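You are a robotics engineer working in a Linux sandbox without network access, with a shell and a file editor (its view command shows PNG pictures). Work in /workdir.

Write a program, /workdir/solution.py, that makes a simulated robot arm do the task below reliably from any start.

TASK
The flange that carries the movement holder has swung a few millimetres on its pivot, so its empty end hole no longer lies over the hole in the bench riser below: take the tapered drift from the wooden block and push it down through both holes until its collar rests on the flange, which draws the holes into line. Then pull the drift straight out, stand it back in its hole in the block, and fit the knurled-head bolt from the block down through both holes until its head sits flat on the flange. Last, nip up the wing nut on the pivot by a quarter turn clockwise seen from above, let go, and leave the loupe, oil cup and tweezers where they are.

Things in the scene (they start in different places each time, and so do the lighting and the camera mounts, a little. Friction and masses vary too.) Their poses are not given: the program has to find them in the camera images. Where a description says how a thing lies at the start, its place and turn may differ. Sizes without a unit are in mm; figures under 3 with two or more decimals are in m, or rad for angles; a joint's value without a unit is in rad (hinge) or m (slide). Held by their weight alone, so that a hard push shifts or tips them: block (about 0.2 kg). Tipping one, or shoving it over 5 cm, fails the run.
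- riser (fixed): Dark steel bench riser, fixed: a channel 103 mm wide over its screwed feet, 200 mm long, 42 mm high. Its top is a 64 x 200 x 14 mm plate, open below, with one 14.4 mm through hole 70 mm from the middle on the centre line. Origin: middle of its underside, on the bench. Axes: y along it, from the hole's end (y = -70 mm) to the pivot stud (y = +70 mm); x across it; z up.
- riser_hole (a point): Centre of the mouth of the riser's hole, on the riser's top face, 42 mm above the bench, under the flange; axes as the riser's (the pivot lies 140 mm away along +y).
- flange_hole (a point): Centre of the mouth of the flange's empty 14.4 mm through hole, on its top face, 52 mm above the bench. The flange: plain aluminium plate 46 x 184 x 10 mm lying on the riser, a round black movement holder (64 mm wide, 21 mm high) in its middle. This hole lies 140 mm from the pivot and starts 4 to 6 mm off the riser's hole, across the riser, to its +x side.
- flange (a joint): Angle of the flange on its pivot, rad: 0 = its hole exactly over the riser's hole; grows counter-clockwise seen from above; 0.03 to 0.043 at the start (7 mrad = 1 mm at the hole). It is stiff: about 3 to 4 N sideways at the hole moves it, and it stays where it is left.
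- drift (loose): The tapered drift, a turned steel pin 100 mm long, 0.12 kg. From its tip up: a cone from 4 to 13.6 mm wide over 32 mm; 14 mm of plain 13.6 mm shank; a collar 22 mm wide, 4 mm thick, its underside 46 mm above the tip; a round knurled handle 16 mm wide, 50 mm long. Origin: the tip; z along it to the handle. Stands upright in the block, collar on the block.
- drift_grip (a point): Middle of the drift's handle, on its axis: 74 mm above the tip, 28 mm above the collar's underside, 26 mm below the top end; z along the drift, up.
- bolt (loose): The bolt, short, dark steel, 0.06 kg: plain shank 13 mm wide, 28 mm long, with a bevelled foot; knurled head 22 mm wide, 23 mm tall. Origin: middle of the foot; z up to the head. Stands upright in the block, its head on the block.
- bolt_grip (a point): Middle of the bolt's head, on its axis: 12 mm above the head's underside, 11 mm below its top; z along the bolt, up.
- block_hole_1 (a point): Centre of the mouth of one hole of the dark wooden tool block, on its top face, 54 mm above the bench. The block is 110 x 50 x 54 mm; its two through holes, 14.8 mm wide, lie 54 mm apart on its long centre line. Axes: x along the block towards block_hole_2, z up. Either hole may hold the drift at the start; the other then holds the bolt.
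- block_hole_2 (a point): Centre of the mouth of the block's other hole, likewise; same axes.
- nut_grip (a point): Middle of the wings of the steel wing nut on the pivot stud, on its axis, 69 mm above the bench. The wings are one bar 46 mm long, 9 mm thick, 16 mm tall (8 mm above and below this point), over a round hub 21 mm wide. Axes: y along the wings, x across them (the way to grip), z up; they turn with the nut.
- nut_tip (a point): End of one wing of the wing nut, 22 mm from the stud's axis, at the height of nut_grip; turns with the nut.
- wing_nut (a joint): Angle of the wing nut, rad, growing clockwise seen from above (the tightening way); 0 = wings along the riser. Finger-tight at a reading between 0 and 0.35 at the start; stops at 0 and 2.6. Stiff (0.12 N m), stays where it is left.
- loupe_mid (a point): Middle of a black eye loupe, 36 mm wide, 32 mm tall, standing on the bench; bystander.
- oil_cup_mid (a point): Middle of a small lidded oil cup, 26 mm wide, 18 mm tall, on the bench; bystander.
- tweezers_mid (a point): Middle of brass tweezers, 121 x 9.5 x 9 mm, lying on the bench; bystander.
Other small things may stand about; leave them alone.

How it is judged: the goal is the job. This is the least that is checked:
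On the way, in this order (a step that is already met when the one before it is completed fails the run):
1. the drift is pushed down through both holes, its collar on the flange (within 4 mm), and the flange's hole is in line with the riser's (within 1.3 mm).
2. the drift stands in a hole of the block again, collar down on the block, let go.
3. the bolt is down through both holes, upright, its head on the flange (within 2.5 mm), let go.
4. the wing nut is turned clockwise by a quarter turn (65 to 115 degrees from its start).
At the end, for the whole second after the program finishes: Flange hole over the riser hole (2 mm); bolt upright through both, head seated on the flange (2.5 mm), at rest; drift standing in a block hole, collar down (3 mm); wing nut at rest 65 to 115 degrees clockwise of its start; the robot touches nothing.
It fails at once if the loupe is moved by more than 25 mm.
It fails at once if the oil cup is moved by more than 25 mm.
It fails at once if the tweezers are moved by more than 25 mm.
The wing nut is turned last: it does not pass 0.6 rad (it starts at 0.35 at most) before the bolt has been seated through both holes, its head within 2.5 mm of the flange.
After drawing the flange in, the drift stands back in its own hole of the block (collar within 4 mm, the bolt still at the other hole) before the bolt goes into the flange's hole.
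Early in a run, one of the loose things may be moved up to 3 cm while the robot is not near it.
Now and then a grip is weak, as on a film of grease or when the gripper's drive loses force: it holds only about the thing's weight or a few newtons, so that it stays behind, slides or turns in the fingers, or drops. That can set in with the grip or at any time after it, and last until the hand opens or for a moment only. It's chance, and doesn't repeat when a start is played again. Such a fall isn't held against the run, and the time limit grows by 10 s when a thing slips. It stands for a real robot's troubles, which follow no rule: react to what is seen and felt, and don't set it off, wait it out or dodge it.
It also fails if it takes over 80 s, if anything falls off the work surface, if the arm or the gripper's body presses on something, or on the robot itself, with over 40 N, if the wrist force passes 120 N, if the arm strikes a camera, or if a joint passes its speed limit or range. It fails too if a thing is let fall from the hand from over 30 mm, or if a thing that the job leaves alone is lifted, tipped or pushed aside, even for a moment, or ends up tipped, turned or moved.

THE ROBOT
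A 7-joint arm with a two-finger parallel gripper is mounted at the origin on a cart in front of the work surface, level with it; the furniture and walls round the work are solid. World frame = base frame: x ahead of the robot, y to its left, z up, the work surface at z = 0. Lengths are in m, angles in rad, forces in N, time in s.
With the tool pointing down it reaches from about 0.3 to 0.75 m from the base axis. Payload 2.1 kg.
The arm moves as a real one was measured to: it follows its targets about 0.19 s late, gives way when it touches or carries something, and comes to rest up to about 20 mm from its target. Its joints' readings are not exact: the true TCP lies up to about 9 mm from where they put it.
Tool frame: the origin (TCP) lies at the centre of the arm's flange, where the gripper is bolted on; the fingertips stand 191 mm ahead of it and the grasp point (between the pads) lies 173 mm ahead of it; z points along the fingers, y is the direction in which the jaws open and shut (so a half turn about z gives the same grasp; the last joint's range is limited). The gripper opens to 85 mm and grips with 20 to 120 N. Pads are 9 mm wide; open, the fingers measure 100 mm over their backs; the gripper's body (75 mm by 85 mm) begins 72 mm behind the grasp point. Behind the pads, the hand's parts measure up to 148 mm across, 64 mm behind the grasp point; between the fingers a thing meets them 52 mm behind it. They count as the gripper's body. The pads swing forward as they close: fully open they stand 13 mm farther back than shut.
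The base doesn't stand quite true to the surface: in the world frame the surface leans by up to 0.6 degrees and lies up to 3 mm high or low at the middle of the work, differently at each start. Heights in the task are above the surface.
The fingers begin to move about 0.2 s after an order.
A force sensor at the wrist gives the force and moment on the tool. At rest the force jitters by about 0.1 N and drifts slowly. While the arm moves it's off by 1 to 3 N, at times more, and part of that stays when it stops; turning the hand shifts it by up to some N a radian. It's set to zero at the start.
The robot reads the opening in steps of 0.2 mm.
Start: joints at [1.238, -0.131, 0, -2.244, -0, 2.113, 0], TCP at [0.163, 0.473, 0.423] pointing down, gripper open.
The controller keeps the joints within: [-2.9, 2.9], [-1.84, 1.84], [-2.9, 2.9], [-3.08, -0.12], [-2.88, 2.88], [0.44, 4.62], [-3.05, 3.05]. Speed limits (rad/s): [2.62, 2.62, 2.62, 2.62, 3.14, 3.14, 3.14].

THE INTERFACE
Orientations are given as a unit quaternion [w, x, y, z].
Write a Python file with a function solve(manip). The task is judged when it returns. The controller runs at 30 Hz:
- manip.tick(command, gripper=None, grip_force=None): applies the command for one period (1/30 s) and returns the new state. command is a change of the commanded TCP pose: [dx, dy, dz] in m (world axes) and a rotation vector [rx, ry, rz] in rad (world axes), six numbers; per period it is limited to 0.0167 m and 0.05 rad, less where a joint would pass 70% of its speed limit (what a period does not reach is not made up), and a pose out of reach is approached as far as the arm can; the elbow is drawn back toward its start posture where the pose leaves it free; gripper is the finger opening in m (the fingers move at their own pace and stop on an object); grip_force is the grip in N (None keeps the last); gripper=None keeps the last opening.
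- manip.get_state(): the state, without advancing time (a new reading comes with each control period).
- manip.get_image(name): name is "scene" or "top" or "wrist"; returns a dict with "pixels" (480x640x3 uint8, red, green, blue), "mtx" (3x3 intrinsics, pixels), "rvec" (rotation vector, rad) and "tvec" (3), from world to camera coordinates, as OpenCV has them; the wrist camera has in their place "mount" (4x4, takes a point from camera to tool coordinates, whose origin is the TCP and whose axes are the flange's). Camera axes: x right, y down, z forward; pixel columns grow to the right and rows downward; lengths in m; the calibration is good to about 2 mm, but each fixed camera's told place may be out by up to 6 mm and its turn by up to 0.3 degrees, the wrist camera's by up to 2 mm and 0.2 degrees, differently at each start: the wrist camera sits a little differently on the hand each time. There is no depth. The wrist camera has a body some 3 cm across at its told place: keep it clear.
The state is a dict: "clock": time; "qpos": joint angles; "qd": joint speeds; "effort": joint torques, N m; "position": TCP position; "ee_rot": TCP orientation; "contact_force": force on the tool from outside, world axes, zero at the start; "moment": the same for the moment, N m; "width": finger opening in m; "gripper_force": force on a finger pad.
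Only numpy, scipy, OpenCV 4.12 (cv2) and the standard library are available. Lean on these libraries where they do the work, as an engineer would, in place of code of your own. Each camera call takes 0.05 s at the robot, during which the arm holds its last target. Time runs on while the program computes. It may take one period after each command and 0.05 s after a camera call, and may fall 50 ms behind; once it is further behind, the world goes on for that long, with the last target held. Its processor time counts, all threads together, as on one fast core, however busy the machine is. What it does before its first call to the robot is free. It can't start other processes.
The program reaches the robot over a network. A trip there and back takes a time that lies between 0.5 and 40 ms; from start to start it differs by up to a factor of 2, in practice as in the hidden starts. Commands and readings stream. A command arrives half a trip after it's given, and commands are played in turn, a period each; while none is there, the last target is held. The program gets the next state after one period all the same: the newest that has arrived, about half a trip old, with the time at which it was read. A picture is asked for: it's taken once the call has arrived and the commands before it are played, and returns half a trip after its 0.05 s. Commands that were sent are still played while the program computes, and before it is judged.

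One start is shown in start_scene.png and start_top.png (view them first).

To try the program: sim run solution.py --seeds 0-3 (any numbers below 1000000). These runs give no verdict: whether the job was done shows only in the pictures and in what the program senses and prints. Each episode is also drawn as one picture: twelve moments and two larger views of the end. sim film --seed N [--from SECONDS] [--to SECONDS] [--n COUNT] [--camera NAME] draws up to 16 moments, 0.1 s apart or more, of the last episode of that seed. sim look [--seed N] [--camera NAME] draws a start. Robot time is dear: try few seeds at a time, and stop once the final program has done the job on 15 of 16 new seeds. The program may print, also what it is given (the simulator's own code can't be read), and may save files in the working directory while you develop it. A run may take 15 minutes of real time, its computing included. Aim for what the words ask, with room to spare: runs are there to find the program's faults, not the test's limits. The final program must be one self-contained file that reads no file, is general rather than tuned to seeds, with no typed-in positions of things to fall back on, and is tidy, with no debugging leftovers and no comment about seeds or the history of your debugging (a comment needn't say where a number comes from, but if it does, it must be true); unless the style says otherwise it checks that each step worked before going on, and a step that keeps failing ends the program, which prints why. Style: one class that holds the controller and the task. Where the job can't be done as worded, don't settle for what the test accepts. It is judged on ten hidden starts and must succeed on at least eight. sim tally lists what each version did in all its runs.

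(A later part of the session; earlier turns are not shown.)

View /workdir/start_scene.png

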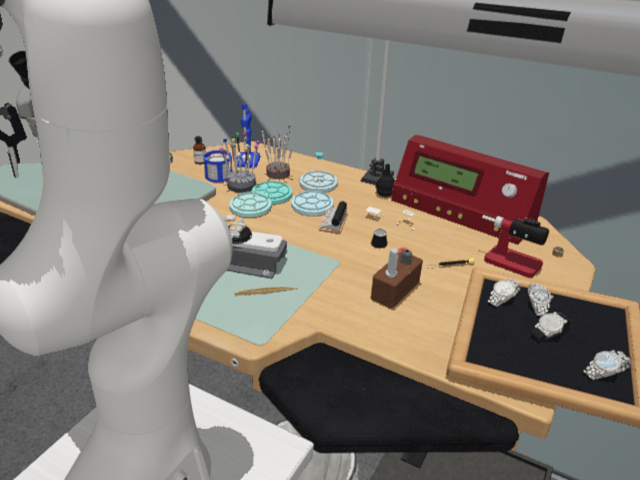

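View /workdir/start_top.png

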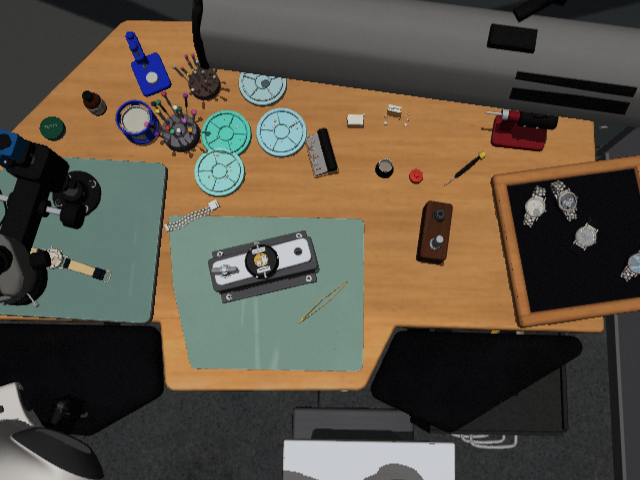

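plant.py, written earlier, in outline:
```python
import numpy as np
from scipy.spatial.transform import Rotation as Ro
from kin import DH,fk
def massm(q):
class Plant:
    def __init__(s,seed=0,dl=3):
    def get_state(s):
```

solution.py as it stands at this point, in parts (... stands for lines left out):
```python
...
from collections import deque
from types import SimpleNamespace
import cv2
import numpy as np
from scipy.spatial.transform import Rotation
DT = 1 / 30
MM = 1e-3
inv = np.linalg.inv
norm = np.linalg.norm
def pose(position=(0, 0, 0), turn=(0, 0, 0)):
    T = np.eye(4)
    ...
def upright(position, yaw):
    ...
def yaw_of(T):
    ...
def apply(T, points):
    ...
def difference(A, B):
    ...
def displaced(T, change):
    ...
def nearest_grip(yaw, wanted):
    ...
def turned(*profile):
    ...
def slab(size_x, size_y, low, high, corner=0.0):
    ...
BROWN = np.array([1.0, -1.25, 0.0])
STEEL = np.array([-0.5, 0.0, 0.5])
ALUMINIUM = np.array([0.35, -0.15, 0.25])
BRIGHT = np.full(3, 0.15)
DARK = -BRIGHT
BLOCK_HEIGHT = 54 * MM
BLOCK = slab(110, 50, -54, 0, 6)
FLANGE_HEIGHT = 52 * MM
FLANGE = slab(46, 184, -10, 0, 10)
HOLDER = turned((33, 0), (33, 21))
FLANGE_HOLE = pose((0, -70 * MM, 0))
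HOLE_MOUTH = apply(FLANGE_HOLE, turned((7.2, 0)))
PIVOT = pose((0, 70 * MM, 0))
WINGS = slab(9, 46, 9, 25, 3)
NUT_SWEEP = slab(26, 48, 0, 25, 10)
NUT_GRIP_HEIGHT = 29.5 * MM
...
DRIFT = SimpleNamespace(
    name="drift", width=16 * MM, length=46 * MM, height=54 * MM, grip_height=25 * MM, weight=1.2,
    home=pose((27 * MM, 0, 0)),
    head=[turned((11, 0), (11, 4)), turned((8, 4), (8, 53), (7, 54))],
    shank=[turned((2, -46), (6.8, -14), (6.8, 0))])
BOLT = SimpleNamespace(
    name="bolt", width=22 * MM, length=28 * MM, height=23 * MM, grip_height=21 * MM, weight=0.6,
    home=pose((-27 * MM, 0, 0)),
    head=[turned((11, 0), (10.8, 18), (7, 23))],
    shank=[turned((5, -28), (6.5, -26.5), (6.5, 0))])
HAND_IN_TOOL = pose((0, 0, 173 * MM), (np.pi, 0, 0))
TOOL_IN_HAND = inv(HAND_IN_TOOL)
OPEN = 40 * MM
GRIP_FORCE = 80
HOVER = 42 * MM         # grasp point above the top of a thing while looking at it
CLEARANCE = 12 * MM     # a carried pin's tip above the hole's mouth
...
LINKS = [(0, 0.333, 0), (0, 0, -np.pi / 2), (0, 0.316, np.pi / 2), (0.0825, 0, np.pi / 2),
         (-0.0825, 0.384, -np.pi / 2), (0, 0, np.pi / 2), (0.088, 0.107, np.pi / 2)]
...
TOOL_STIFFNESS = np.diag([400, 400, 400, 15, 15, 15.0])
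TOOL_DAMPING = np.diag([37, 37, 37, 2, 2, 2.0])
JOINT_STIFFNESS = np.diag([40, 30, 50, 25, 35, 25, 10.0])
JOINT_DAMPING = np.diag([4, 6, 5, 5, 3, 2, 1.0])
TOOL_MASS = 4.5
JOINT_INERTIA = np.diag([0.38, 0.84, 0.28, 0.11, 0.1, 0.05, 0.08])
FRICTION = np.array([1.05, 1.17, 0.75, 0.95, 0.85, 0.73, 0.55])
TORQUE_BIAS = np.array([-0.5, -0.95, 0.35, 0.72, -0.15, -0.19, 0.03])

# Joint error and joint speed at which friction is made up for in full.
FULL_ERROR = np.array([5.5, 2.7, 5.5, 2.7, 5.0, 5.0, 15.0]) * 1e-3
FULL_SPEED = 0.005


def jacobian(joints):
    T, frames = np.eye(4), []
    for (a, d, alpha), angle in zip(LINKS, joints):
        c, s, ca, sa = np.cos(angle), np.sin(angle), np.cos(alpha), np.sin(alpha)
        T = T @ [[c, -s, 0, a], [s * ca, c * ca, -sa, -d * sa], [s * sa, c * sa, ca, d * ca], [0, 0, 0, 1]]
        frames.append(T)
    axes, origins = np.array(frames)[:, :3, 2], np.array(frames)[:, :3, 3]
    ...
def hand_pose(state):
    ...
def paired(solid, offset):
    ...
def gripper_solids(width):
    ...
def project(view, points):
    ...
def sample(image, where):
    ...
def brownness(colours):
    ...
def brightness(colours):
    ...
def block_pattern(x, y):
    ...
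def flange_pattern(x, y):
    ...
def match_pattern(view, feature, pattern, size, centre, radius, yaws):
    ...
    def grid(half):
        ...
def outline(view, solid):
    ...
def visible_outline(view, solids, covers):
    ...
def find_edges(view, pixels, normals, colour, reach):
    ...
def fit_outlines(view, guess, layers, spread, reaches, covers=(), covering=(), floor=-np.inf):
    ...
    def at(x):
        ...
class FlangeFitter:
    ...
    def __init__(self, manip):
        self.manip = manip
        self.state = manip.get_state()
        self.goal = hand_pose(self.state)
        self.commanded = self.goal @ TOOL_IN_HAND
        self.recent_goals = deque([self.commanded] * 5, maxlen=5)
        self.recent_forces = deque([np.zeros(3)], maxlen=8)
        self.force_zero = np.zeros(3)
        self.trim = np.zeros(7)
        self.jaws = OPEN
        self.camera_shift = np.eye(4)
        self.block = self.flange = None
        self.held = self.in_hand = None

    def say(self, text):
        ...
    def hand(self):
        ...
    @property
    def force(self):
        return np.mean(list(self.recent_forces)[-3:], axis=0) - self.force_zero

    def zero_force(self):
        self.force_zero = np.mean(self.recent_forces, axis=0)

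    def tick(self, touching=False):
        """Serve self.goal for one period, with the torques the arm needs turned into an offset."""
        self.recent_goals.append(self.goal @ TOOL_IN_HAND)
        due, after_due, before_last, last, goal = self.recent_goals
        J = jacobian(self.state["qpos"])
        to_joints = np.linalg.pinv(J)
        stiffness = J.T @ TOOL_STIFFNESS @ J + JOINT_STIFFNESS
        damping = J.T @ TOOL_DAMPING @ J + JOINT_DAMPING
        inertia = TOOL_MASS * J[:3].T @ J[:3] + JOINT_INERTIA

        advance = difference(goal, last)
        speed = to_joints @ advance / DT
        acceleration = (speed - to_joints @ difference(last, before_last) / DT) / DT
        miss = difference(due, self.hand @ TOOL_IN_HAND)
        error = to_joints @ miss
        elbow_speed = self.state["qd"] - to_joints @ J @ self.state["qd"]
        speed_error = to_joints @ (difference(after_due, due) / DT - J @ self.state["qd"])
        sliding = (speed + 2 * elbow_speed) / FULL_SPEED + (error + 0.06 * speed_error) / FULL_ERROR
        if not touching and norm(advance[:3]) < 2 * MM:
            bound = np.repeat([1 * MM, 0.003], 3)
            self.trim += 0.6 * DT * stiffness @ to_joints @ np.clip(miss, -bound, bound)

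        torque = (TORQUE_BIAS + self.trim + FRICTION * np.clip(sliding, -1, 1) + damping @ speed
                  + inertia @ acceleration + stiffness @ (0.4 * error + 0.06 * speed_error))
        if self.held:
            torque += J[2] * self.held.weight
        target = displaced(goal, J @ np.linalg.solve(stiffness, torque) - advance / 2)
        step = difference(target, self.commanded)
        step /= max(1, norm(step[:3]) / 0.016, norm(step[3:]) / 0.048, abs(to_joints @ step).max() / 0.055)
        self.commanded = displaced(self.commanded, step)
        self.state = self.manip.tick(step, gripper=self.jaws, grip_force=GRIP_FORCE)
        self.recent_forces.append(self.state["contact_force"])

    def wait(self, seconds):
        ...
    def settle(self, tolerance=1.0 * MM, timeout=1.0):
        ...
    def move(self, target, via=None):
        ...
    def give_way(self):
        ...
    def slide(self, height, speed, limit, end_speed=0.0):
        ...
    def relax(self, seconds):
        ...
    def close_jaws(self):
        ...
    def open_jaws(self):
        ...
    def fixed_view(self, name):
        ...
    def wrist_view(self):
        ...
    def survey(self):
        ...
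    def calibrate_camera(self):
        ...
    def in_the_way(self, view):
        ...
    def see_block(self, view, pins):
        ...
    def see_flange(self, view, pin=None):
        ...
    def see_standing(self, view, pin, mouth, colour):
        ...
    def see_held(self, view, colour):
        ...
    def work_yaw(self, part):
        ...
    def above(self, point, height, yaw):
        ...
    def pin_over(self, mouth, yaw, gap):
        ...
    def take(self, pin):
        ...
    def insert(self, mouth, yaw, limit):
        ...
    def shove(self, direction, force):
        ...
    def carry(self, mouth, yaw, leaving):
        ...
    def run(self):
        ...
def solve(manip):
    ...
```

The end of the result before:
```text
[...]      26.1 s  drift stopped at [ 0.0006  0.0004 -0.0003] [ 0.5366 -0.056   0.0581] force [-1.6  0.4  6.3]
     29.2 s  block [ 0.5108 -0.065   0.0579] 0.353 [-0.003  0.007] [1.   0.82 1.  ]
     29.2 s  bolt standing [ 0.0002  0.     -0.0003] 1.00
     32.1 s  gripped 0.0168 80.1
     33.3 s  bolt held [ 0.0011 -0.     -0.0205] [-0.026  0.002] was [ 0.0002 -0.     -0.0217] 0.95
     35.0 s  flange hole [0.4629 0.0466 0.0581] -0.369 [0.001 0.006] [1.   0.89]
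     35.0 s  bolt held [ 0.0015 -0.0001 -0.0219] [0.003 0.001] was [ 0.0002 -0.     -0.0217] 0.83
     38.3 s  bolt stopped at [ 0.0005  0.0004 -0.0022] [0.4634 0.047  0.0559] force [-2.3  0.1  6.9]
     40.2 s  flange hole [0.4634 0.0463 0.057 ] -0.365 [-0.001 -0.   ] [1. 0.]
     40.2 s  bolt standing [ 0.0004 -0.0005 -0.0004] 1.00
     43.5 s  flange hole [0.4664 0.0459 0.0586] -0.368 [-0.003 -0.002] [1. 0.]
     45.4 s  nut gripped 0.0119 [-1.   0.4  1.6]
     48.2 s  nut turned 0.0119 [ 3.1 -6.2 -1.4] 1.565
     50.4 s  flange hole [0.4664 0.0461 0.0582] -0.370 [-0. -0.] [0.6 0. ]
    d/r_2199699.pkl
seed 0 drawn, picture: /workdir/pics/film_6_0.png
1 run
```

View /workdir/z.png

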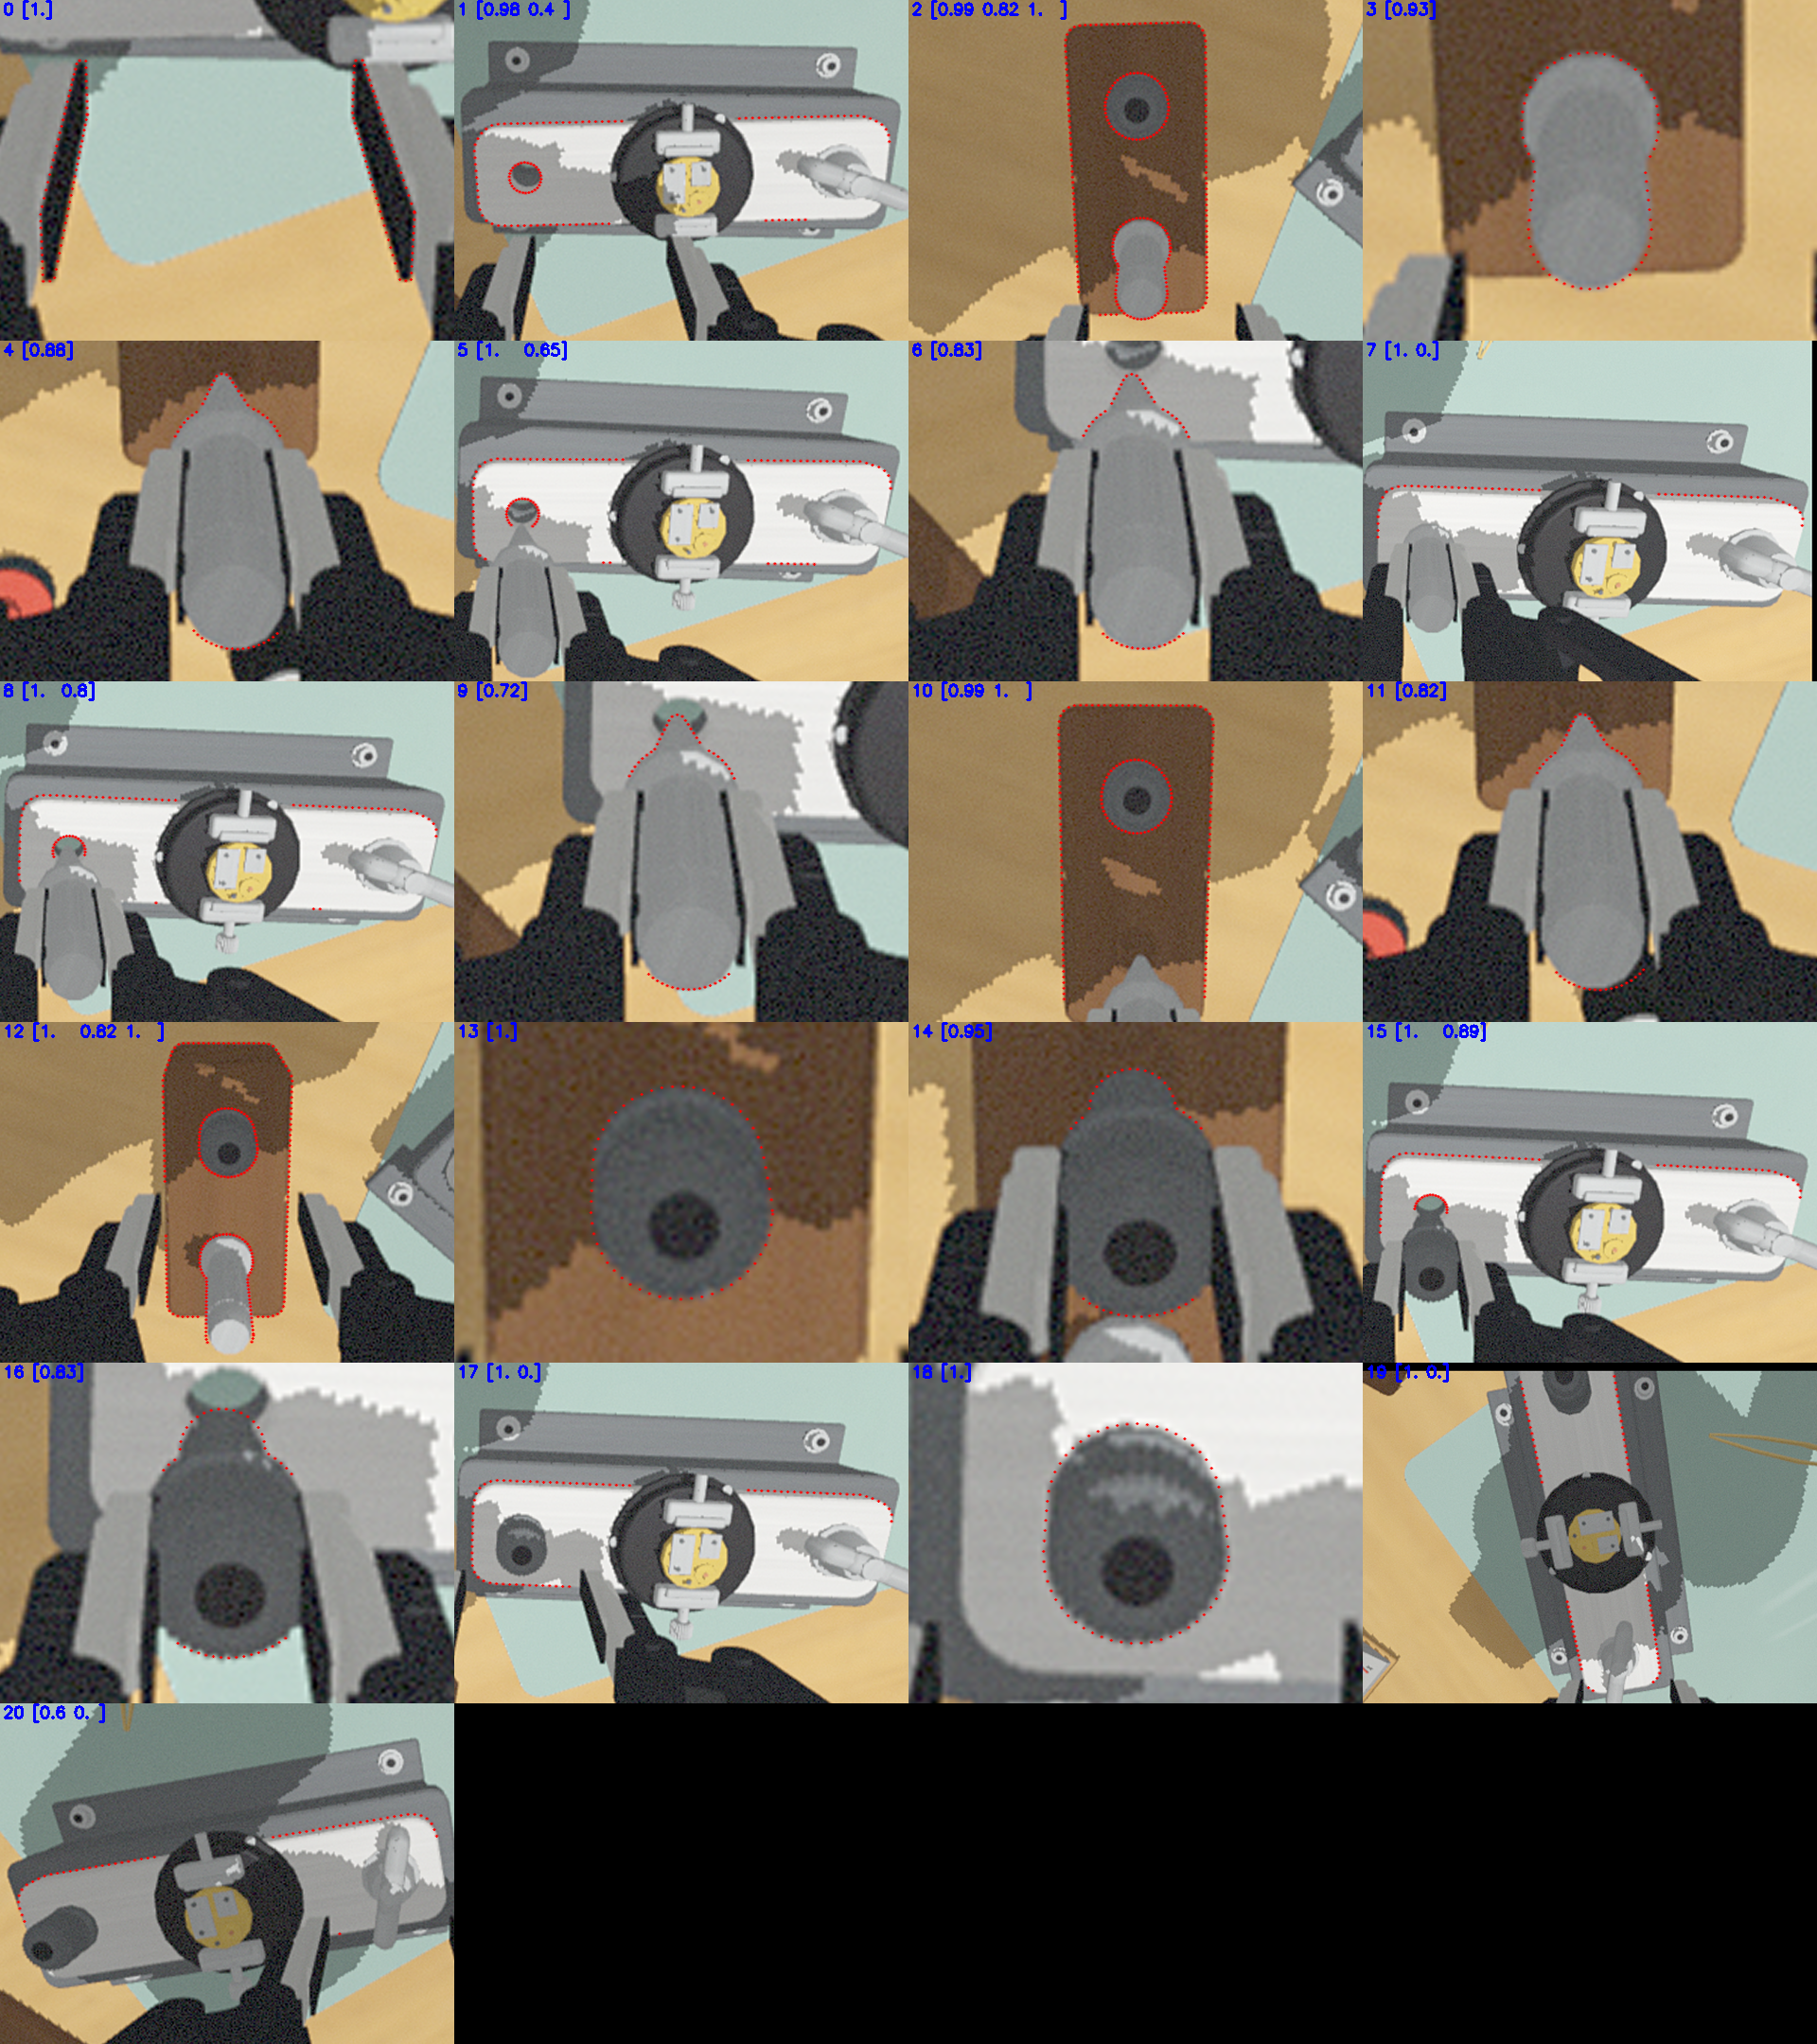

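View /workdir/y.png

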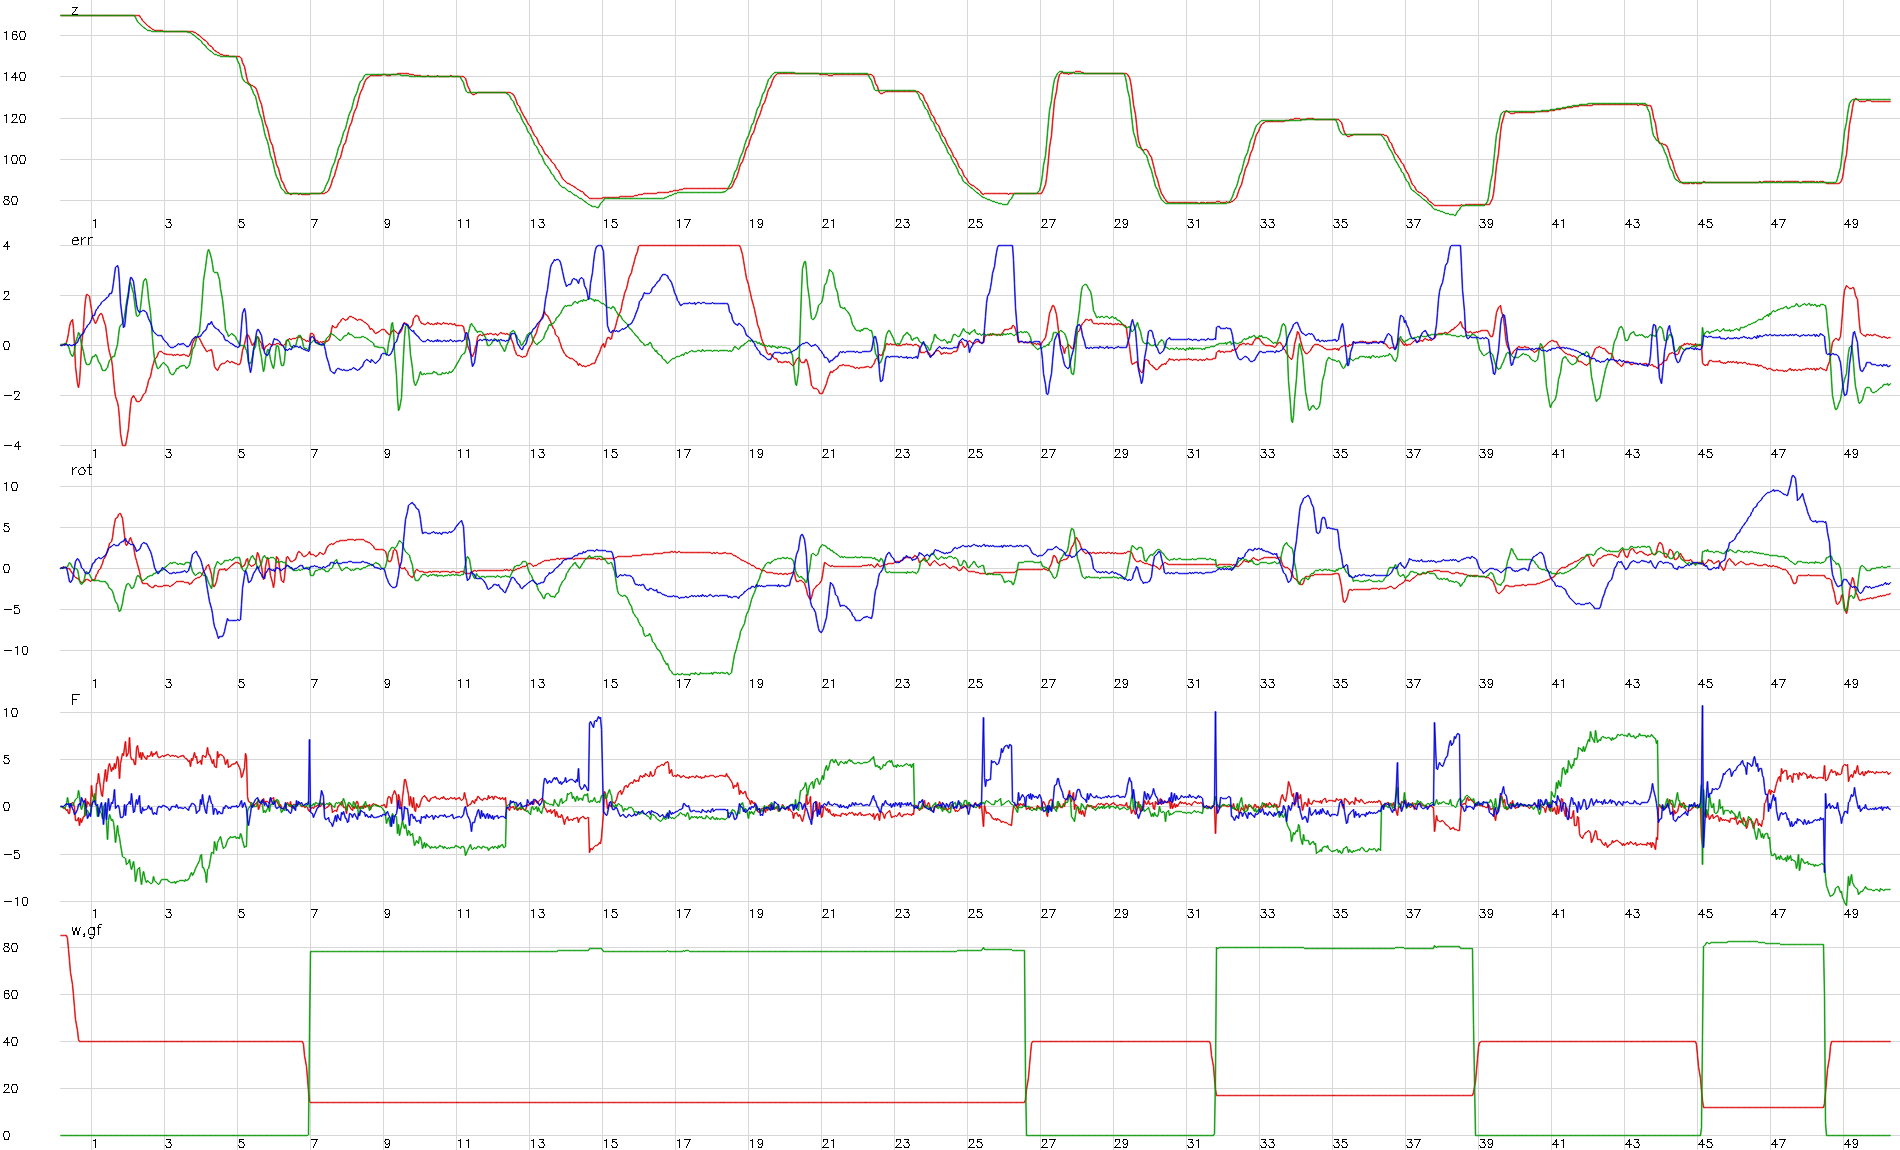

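```bash
cd /workdir; cat > t3.py <<'E'
import cv2,numpy as np,pickle,glob,time
from types import SimpleNamespace as NS
import solution as S,ov
np.set_printoptions(precision=4,suppress=True,linewidth=150)
ev,F=pickle.load(open('d/r_2199699.pkl','rb'));ims=[]
PL=S.slab(64,200,-24,-10,8)
for i in (1,5,7,8,15,17):
    a,k,r=F[i];v=NS(**a[0]);P=r[0]@S.PIVOT;to=S.inv(S.PIVOT)
    cov=[S.apply(to,s) for s in (S.HOLDER,S.slab(60,220,-10,0)-(.012,0,0))]
    T,s=S.fit_outlines(v,P,[([S.apply(to,PL)],S.DARK)],(.5,.3,.3,0,0,40),(8,4,2,2),a[5],cov,-.0105)
    print(i,S.yaw_of(P)-S.yaw_of(T),(S.inv(P)@T)[:3,3],s);ims.append(ov.draw(v,T,[([S.apply(to,PL[20:])],0)],a[5],cov,W=640,H=300))
for i in (19,20,17):
    a,k,r=F[i];v=NS(**a[0]);P=r[0]@S.PIVOT;sc=[]
    A=np.arange(-.3,2.4,.03)
    for th in A:
        p,n=S.visible_outline(v,[S.apply(P@S.upright((0,0,0),-th),S.WINGS)],[S.outline(v,c) for c in v.covers]);o,c=S.find_edges(v,S.project(v,p),n,None,1);sc.append(np.minimum(c,.08).mean())
    th=A[np.argmax(sc)];print(th,(np.array(sc)[::2]*1e3).round().astype(int));ims.append(ov.draw(v,P@S.upright((0,0,0),-th),[([S.WINGS],0)],v.covers,W=640,H=600))
cv2.imwrite('z.png',np.vstack([np.hstack(ims[k:k+3]) for k in (0,3,6)]))
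E
python3 t3.py
```

View /workdir/z.png

View /workdir/pics/film_6_0.png

```text
1 0.001959192185254144 [ 0.0003 -0.0001 -0.    ] [np.float64(0.8387096774193549)]
5 -0.004951771481159661 [ 0.0003 -0.     -0.    ] [np.float64(0.9523809523809523)]
7 0.0 [0. 0. 0.] [np.float64(0.0)]
8 0.0 [-0.  0.  0.] [np.float64(0.0)]
15 0.0 [0. 0. 0.] [np.float64(0.0)]
17 -0.017151768697749037 [0.0003 0.     0.0001] [np.float64(1.0)]
0.3599999999999994 [26 27 27 25 23 24 27 32 39 47 61 64 54 45 39 34 33 34 35 34 35 37 38 38 34 36 39 41 45 46 44 41 35 33 33 32 31 31 32 34 36 38 39 37 35]
1.8599999999999979 [30 27 25 21 21 20 18 18 19 22 27 33 38 39 41 42 38 37 38 39 39 41 39 38 38 33 31 30 28 28 28 30 36 41 51 65 71 70 59 50 42 37 34 32 32]
0.29999999999999943 [28 29 30 32 33 35 42 46 53 68 72 70 61 53 48 47 46 46 45 42 37 33 28 27 24 23 22 23 25 31 30 24 15 15 14 16 17 17 17 17 18 19 21 21 20]
```

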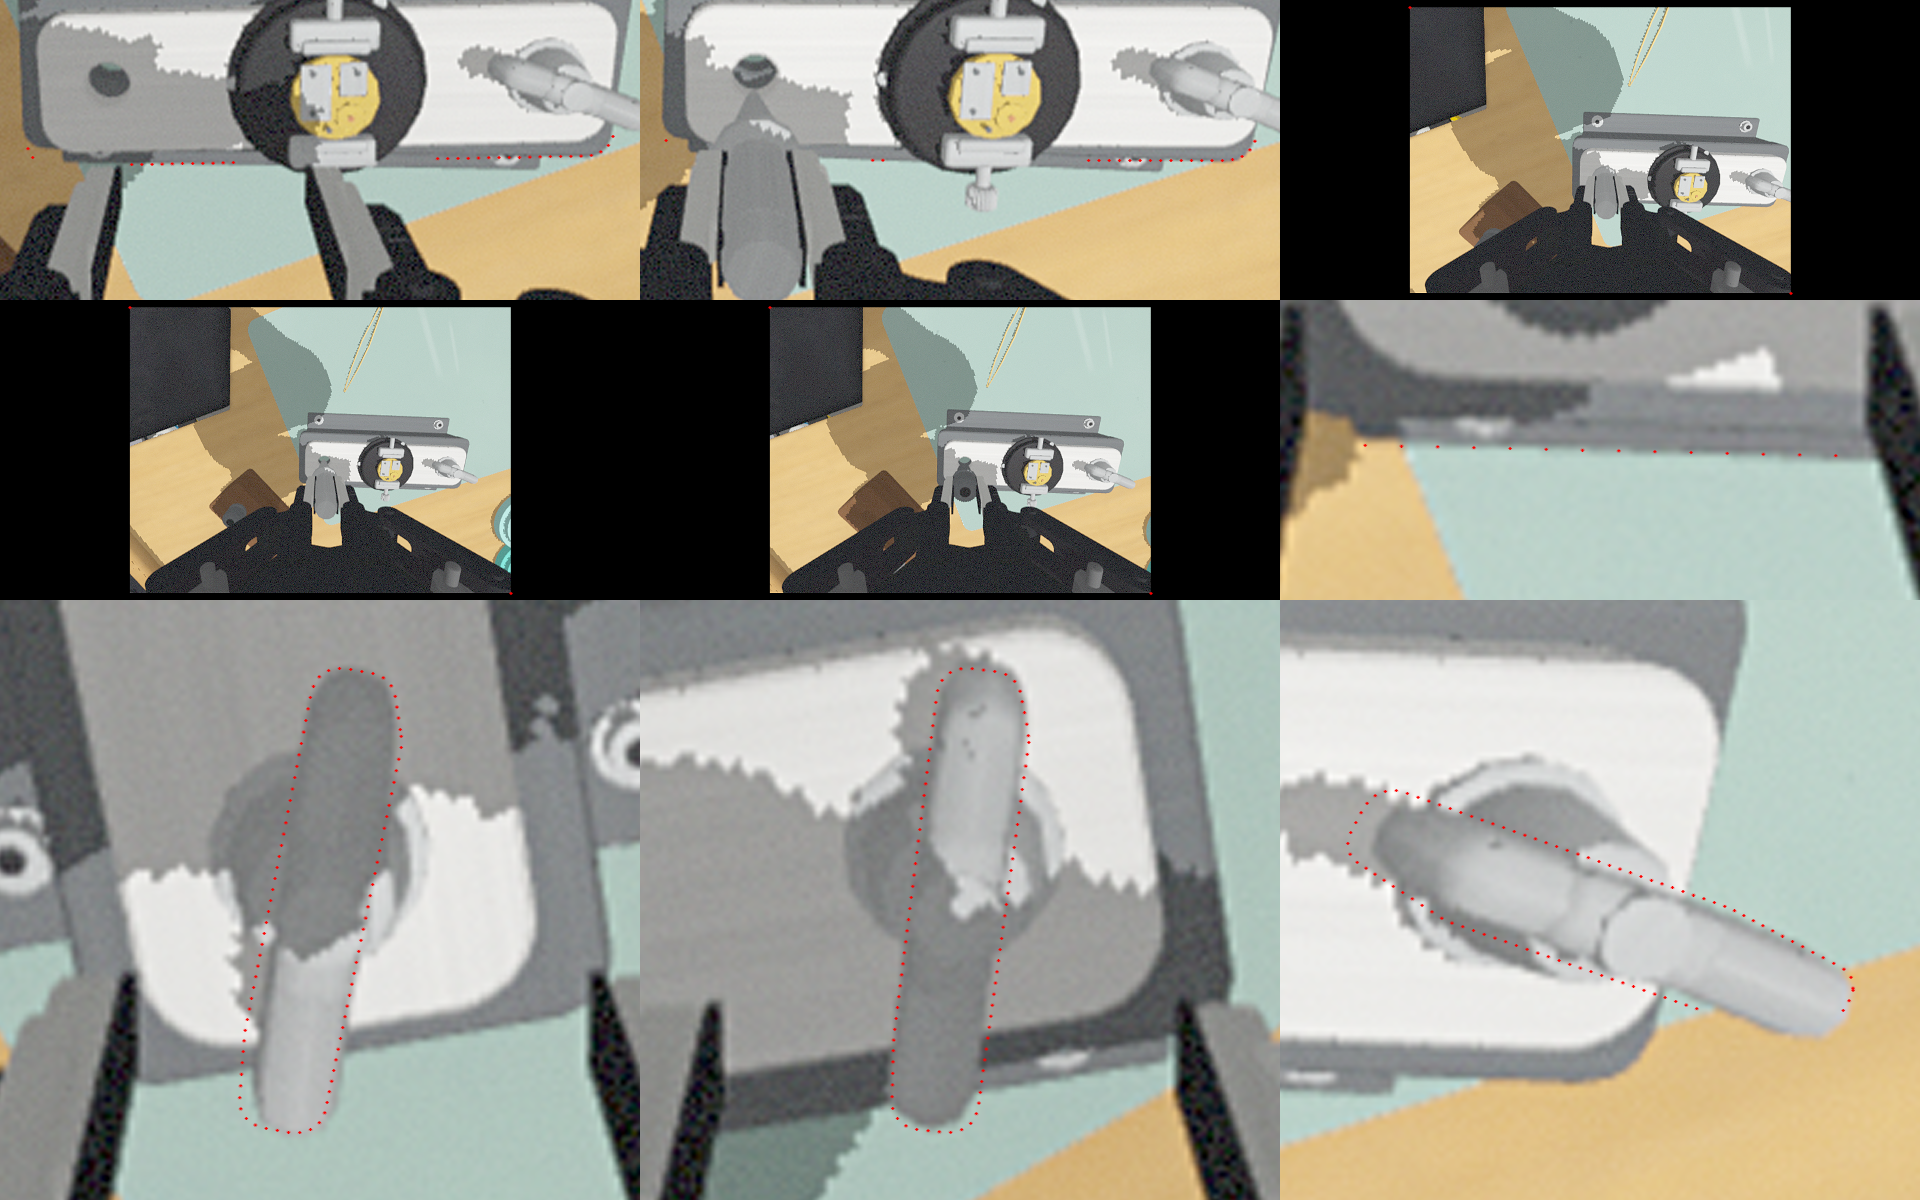

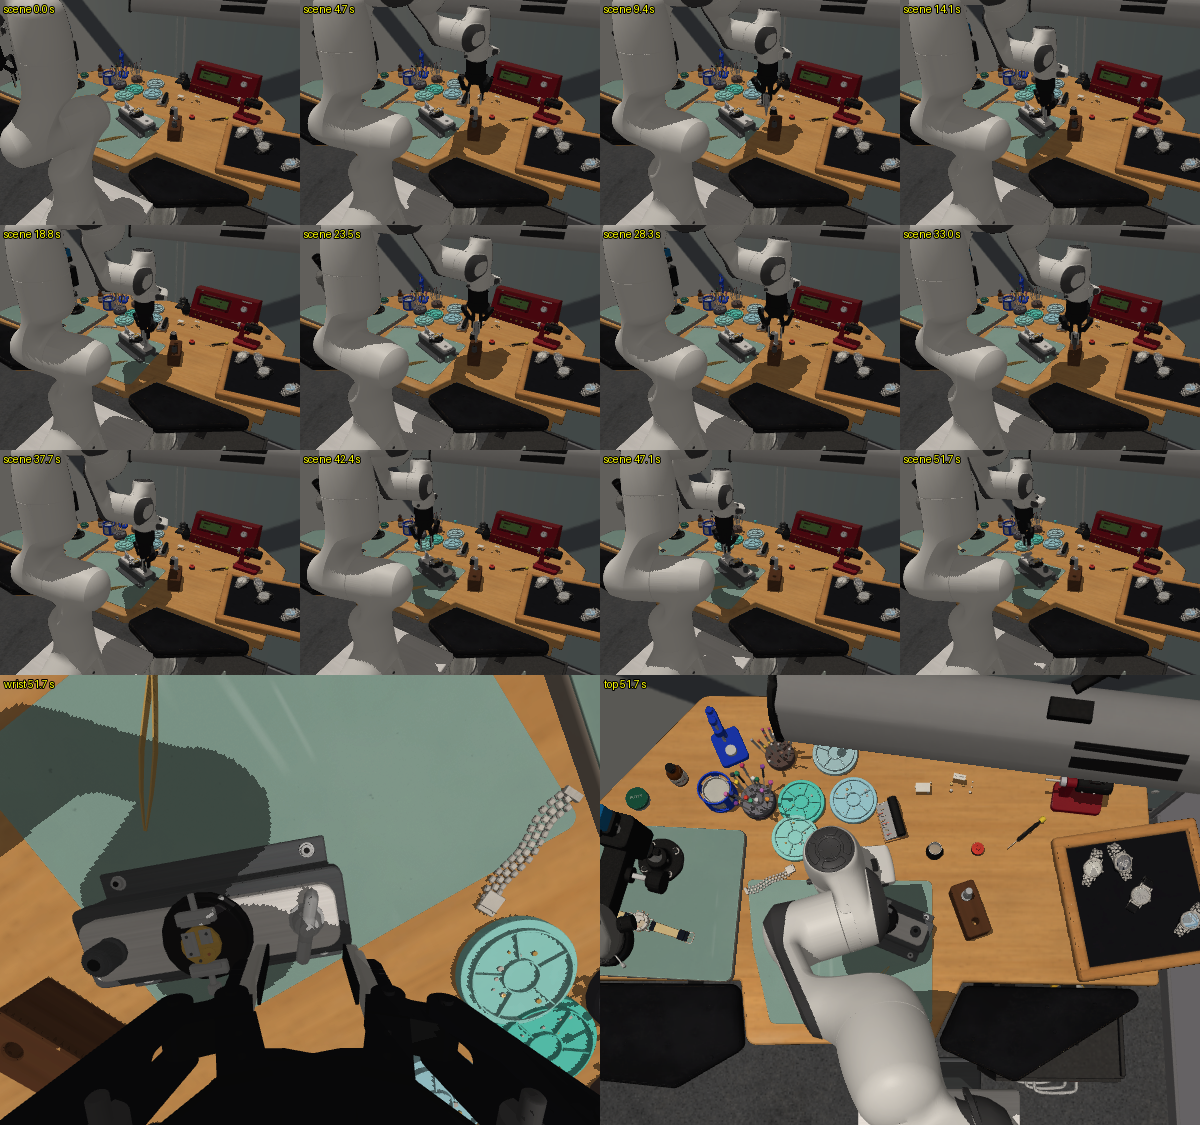

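```bash
cd /workdir; python3 - <<'E'
s=open('solution.py').read()
# servo
s=s.replace('''        sliding = (speed + 2 * elbow_speed) / FULL_SPEED + (error + 0.06 * speed_error) / FULL_ERROR
''','''        # A joint that is stuck short of its goal gets more and more help until it arrives.
        short = (abs(error) > 0.1 * FULL_ERROR) & (self.nudge * error >= 0) & (not touching)
        stuck = abs(self.state["qd"]) < 0.003
        self.nudge = short * np.clip(self.nudge + NUDGE_RATE * DT * stuck * np.sign(error), -1, 1)
        sliding = ((speed + 2 * elbow_speed) / FULL_SPEED
                   + (error + 0.06 * speed_error) / FULL_ERROR + self.nudge)
''')
s=s.replace("FULL_SPEED = 0.005\n","FULL_SPEED = 0.005\nNUDGE_RATE = 3.0\nKI=0.6\n").replace("self.trim += 0.6 *","self.trim += KI *")
s=s.replace("        self.trim = np.zeros(7)\n","        self.trim = np.zeros(7)\n        self.nudge = np.zeros(7)\n")
s=s.replace("def tick(self, touching=False):","def tick(self, touching=False, push=(0, 0, 0)):")
s=s.replace('''            torque += J[2] * self.held.weight
''','''            load = np.add(push, (0, 0, self.held.weight))
            lever = (self.hand @ self.in_hand)[:3, 3] - self.state["position"]
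            torque += J.T @ np.r_[load, np.cross(lever, load)]
''')
open('solution.py','w').write(s)
E
cat > t4.py <<'E'
import numpy as np,solution as S
from plant import Plant
from multiprocessing import Pool
def run(a):
    S.NUDGE_RATE,S.KI,seed=a
    m=Plant(seed,3+(seed%4==3));f=S.FlangeFitter(m);r=np.random.default_rng(seed);out=[];U=S.upright
    f.move(U([.5,.1,.16],0))
    for k in range(3):
        p=np.array([r.uniform(.43,.6),(-.1,.1)[k%2],.14]);y=r.uniform(-.4,.4);f.move(U(p,y));f.wait(.4)
        p+=[*r.normal(0,.001,2),-.012];f.move(U(p,y));e=[]
        for i in range(30):f.tick();e.append(S.norm((f.hand-f.goal)[:2,3]))
        out.append([e[6],e[12],e[20],max(e[20:])])
    return np.array(out)*1e3
if __name__=='__main__':
  with Pool(4) as p:
    for n,k in [(0,.6),(0,2),(1.5,.6),(3,.6),(5,.6),(1.5,1.5),(3,1.5)]:
        o=np.vstack(p.map(run,[(n,k,s) for s in range(8)]));print(n,k,o.mean(0).round(2),o.max(0).round(2))
E
OMP_NUM_THREADS=1 OPENBLAS_NUM_THREADS=1 python3 t4.py
```

```text
0 0.6 [0.42 0.43 0.39 0.45] [1.19 1.17 0.83 1.01]
0 2 [0.5  0.42 0.38 0.46] [1.2  1.47 0.92 1.47]
1.5 0.6 [0.4  0.42 0.4  0.46] [0.82 0.85 0.87 0.87]
3 0.6 [0.44 0.41 0.39 0.45] [0.84 0.73 0.86 0.88]
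5 0.6 [0.43 0.44 0.37 0.42] [0.81 0.92 0.78 0.86]
1.5 1.5 [0.41 0.41 0.37 0.43] [0.95 0.98 0.88 0.91]
3 1.5 [0.43 0.44 0.42 0.46] [0.97 1.09 1.6  1.6 ]
```

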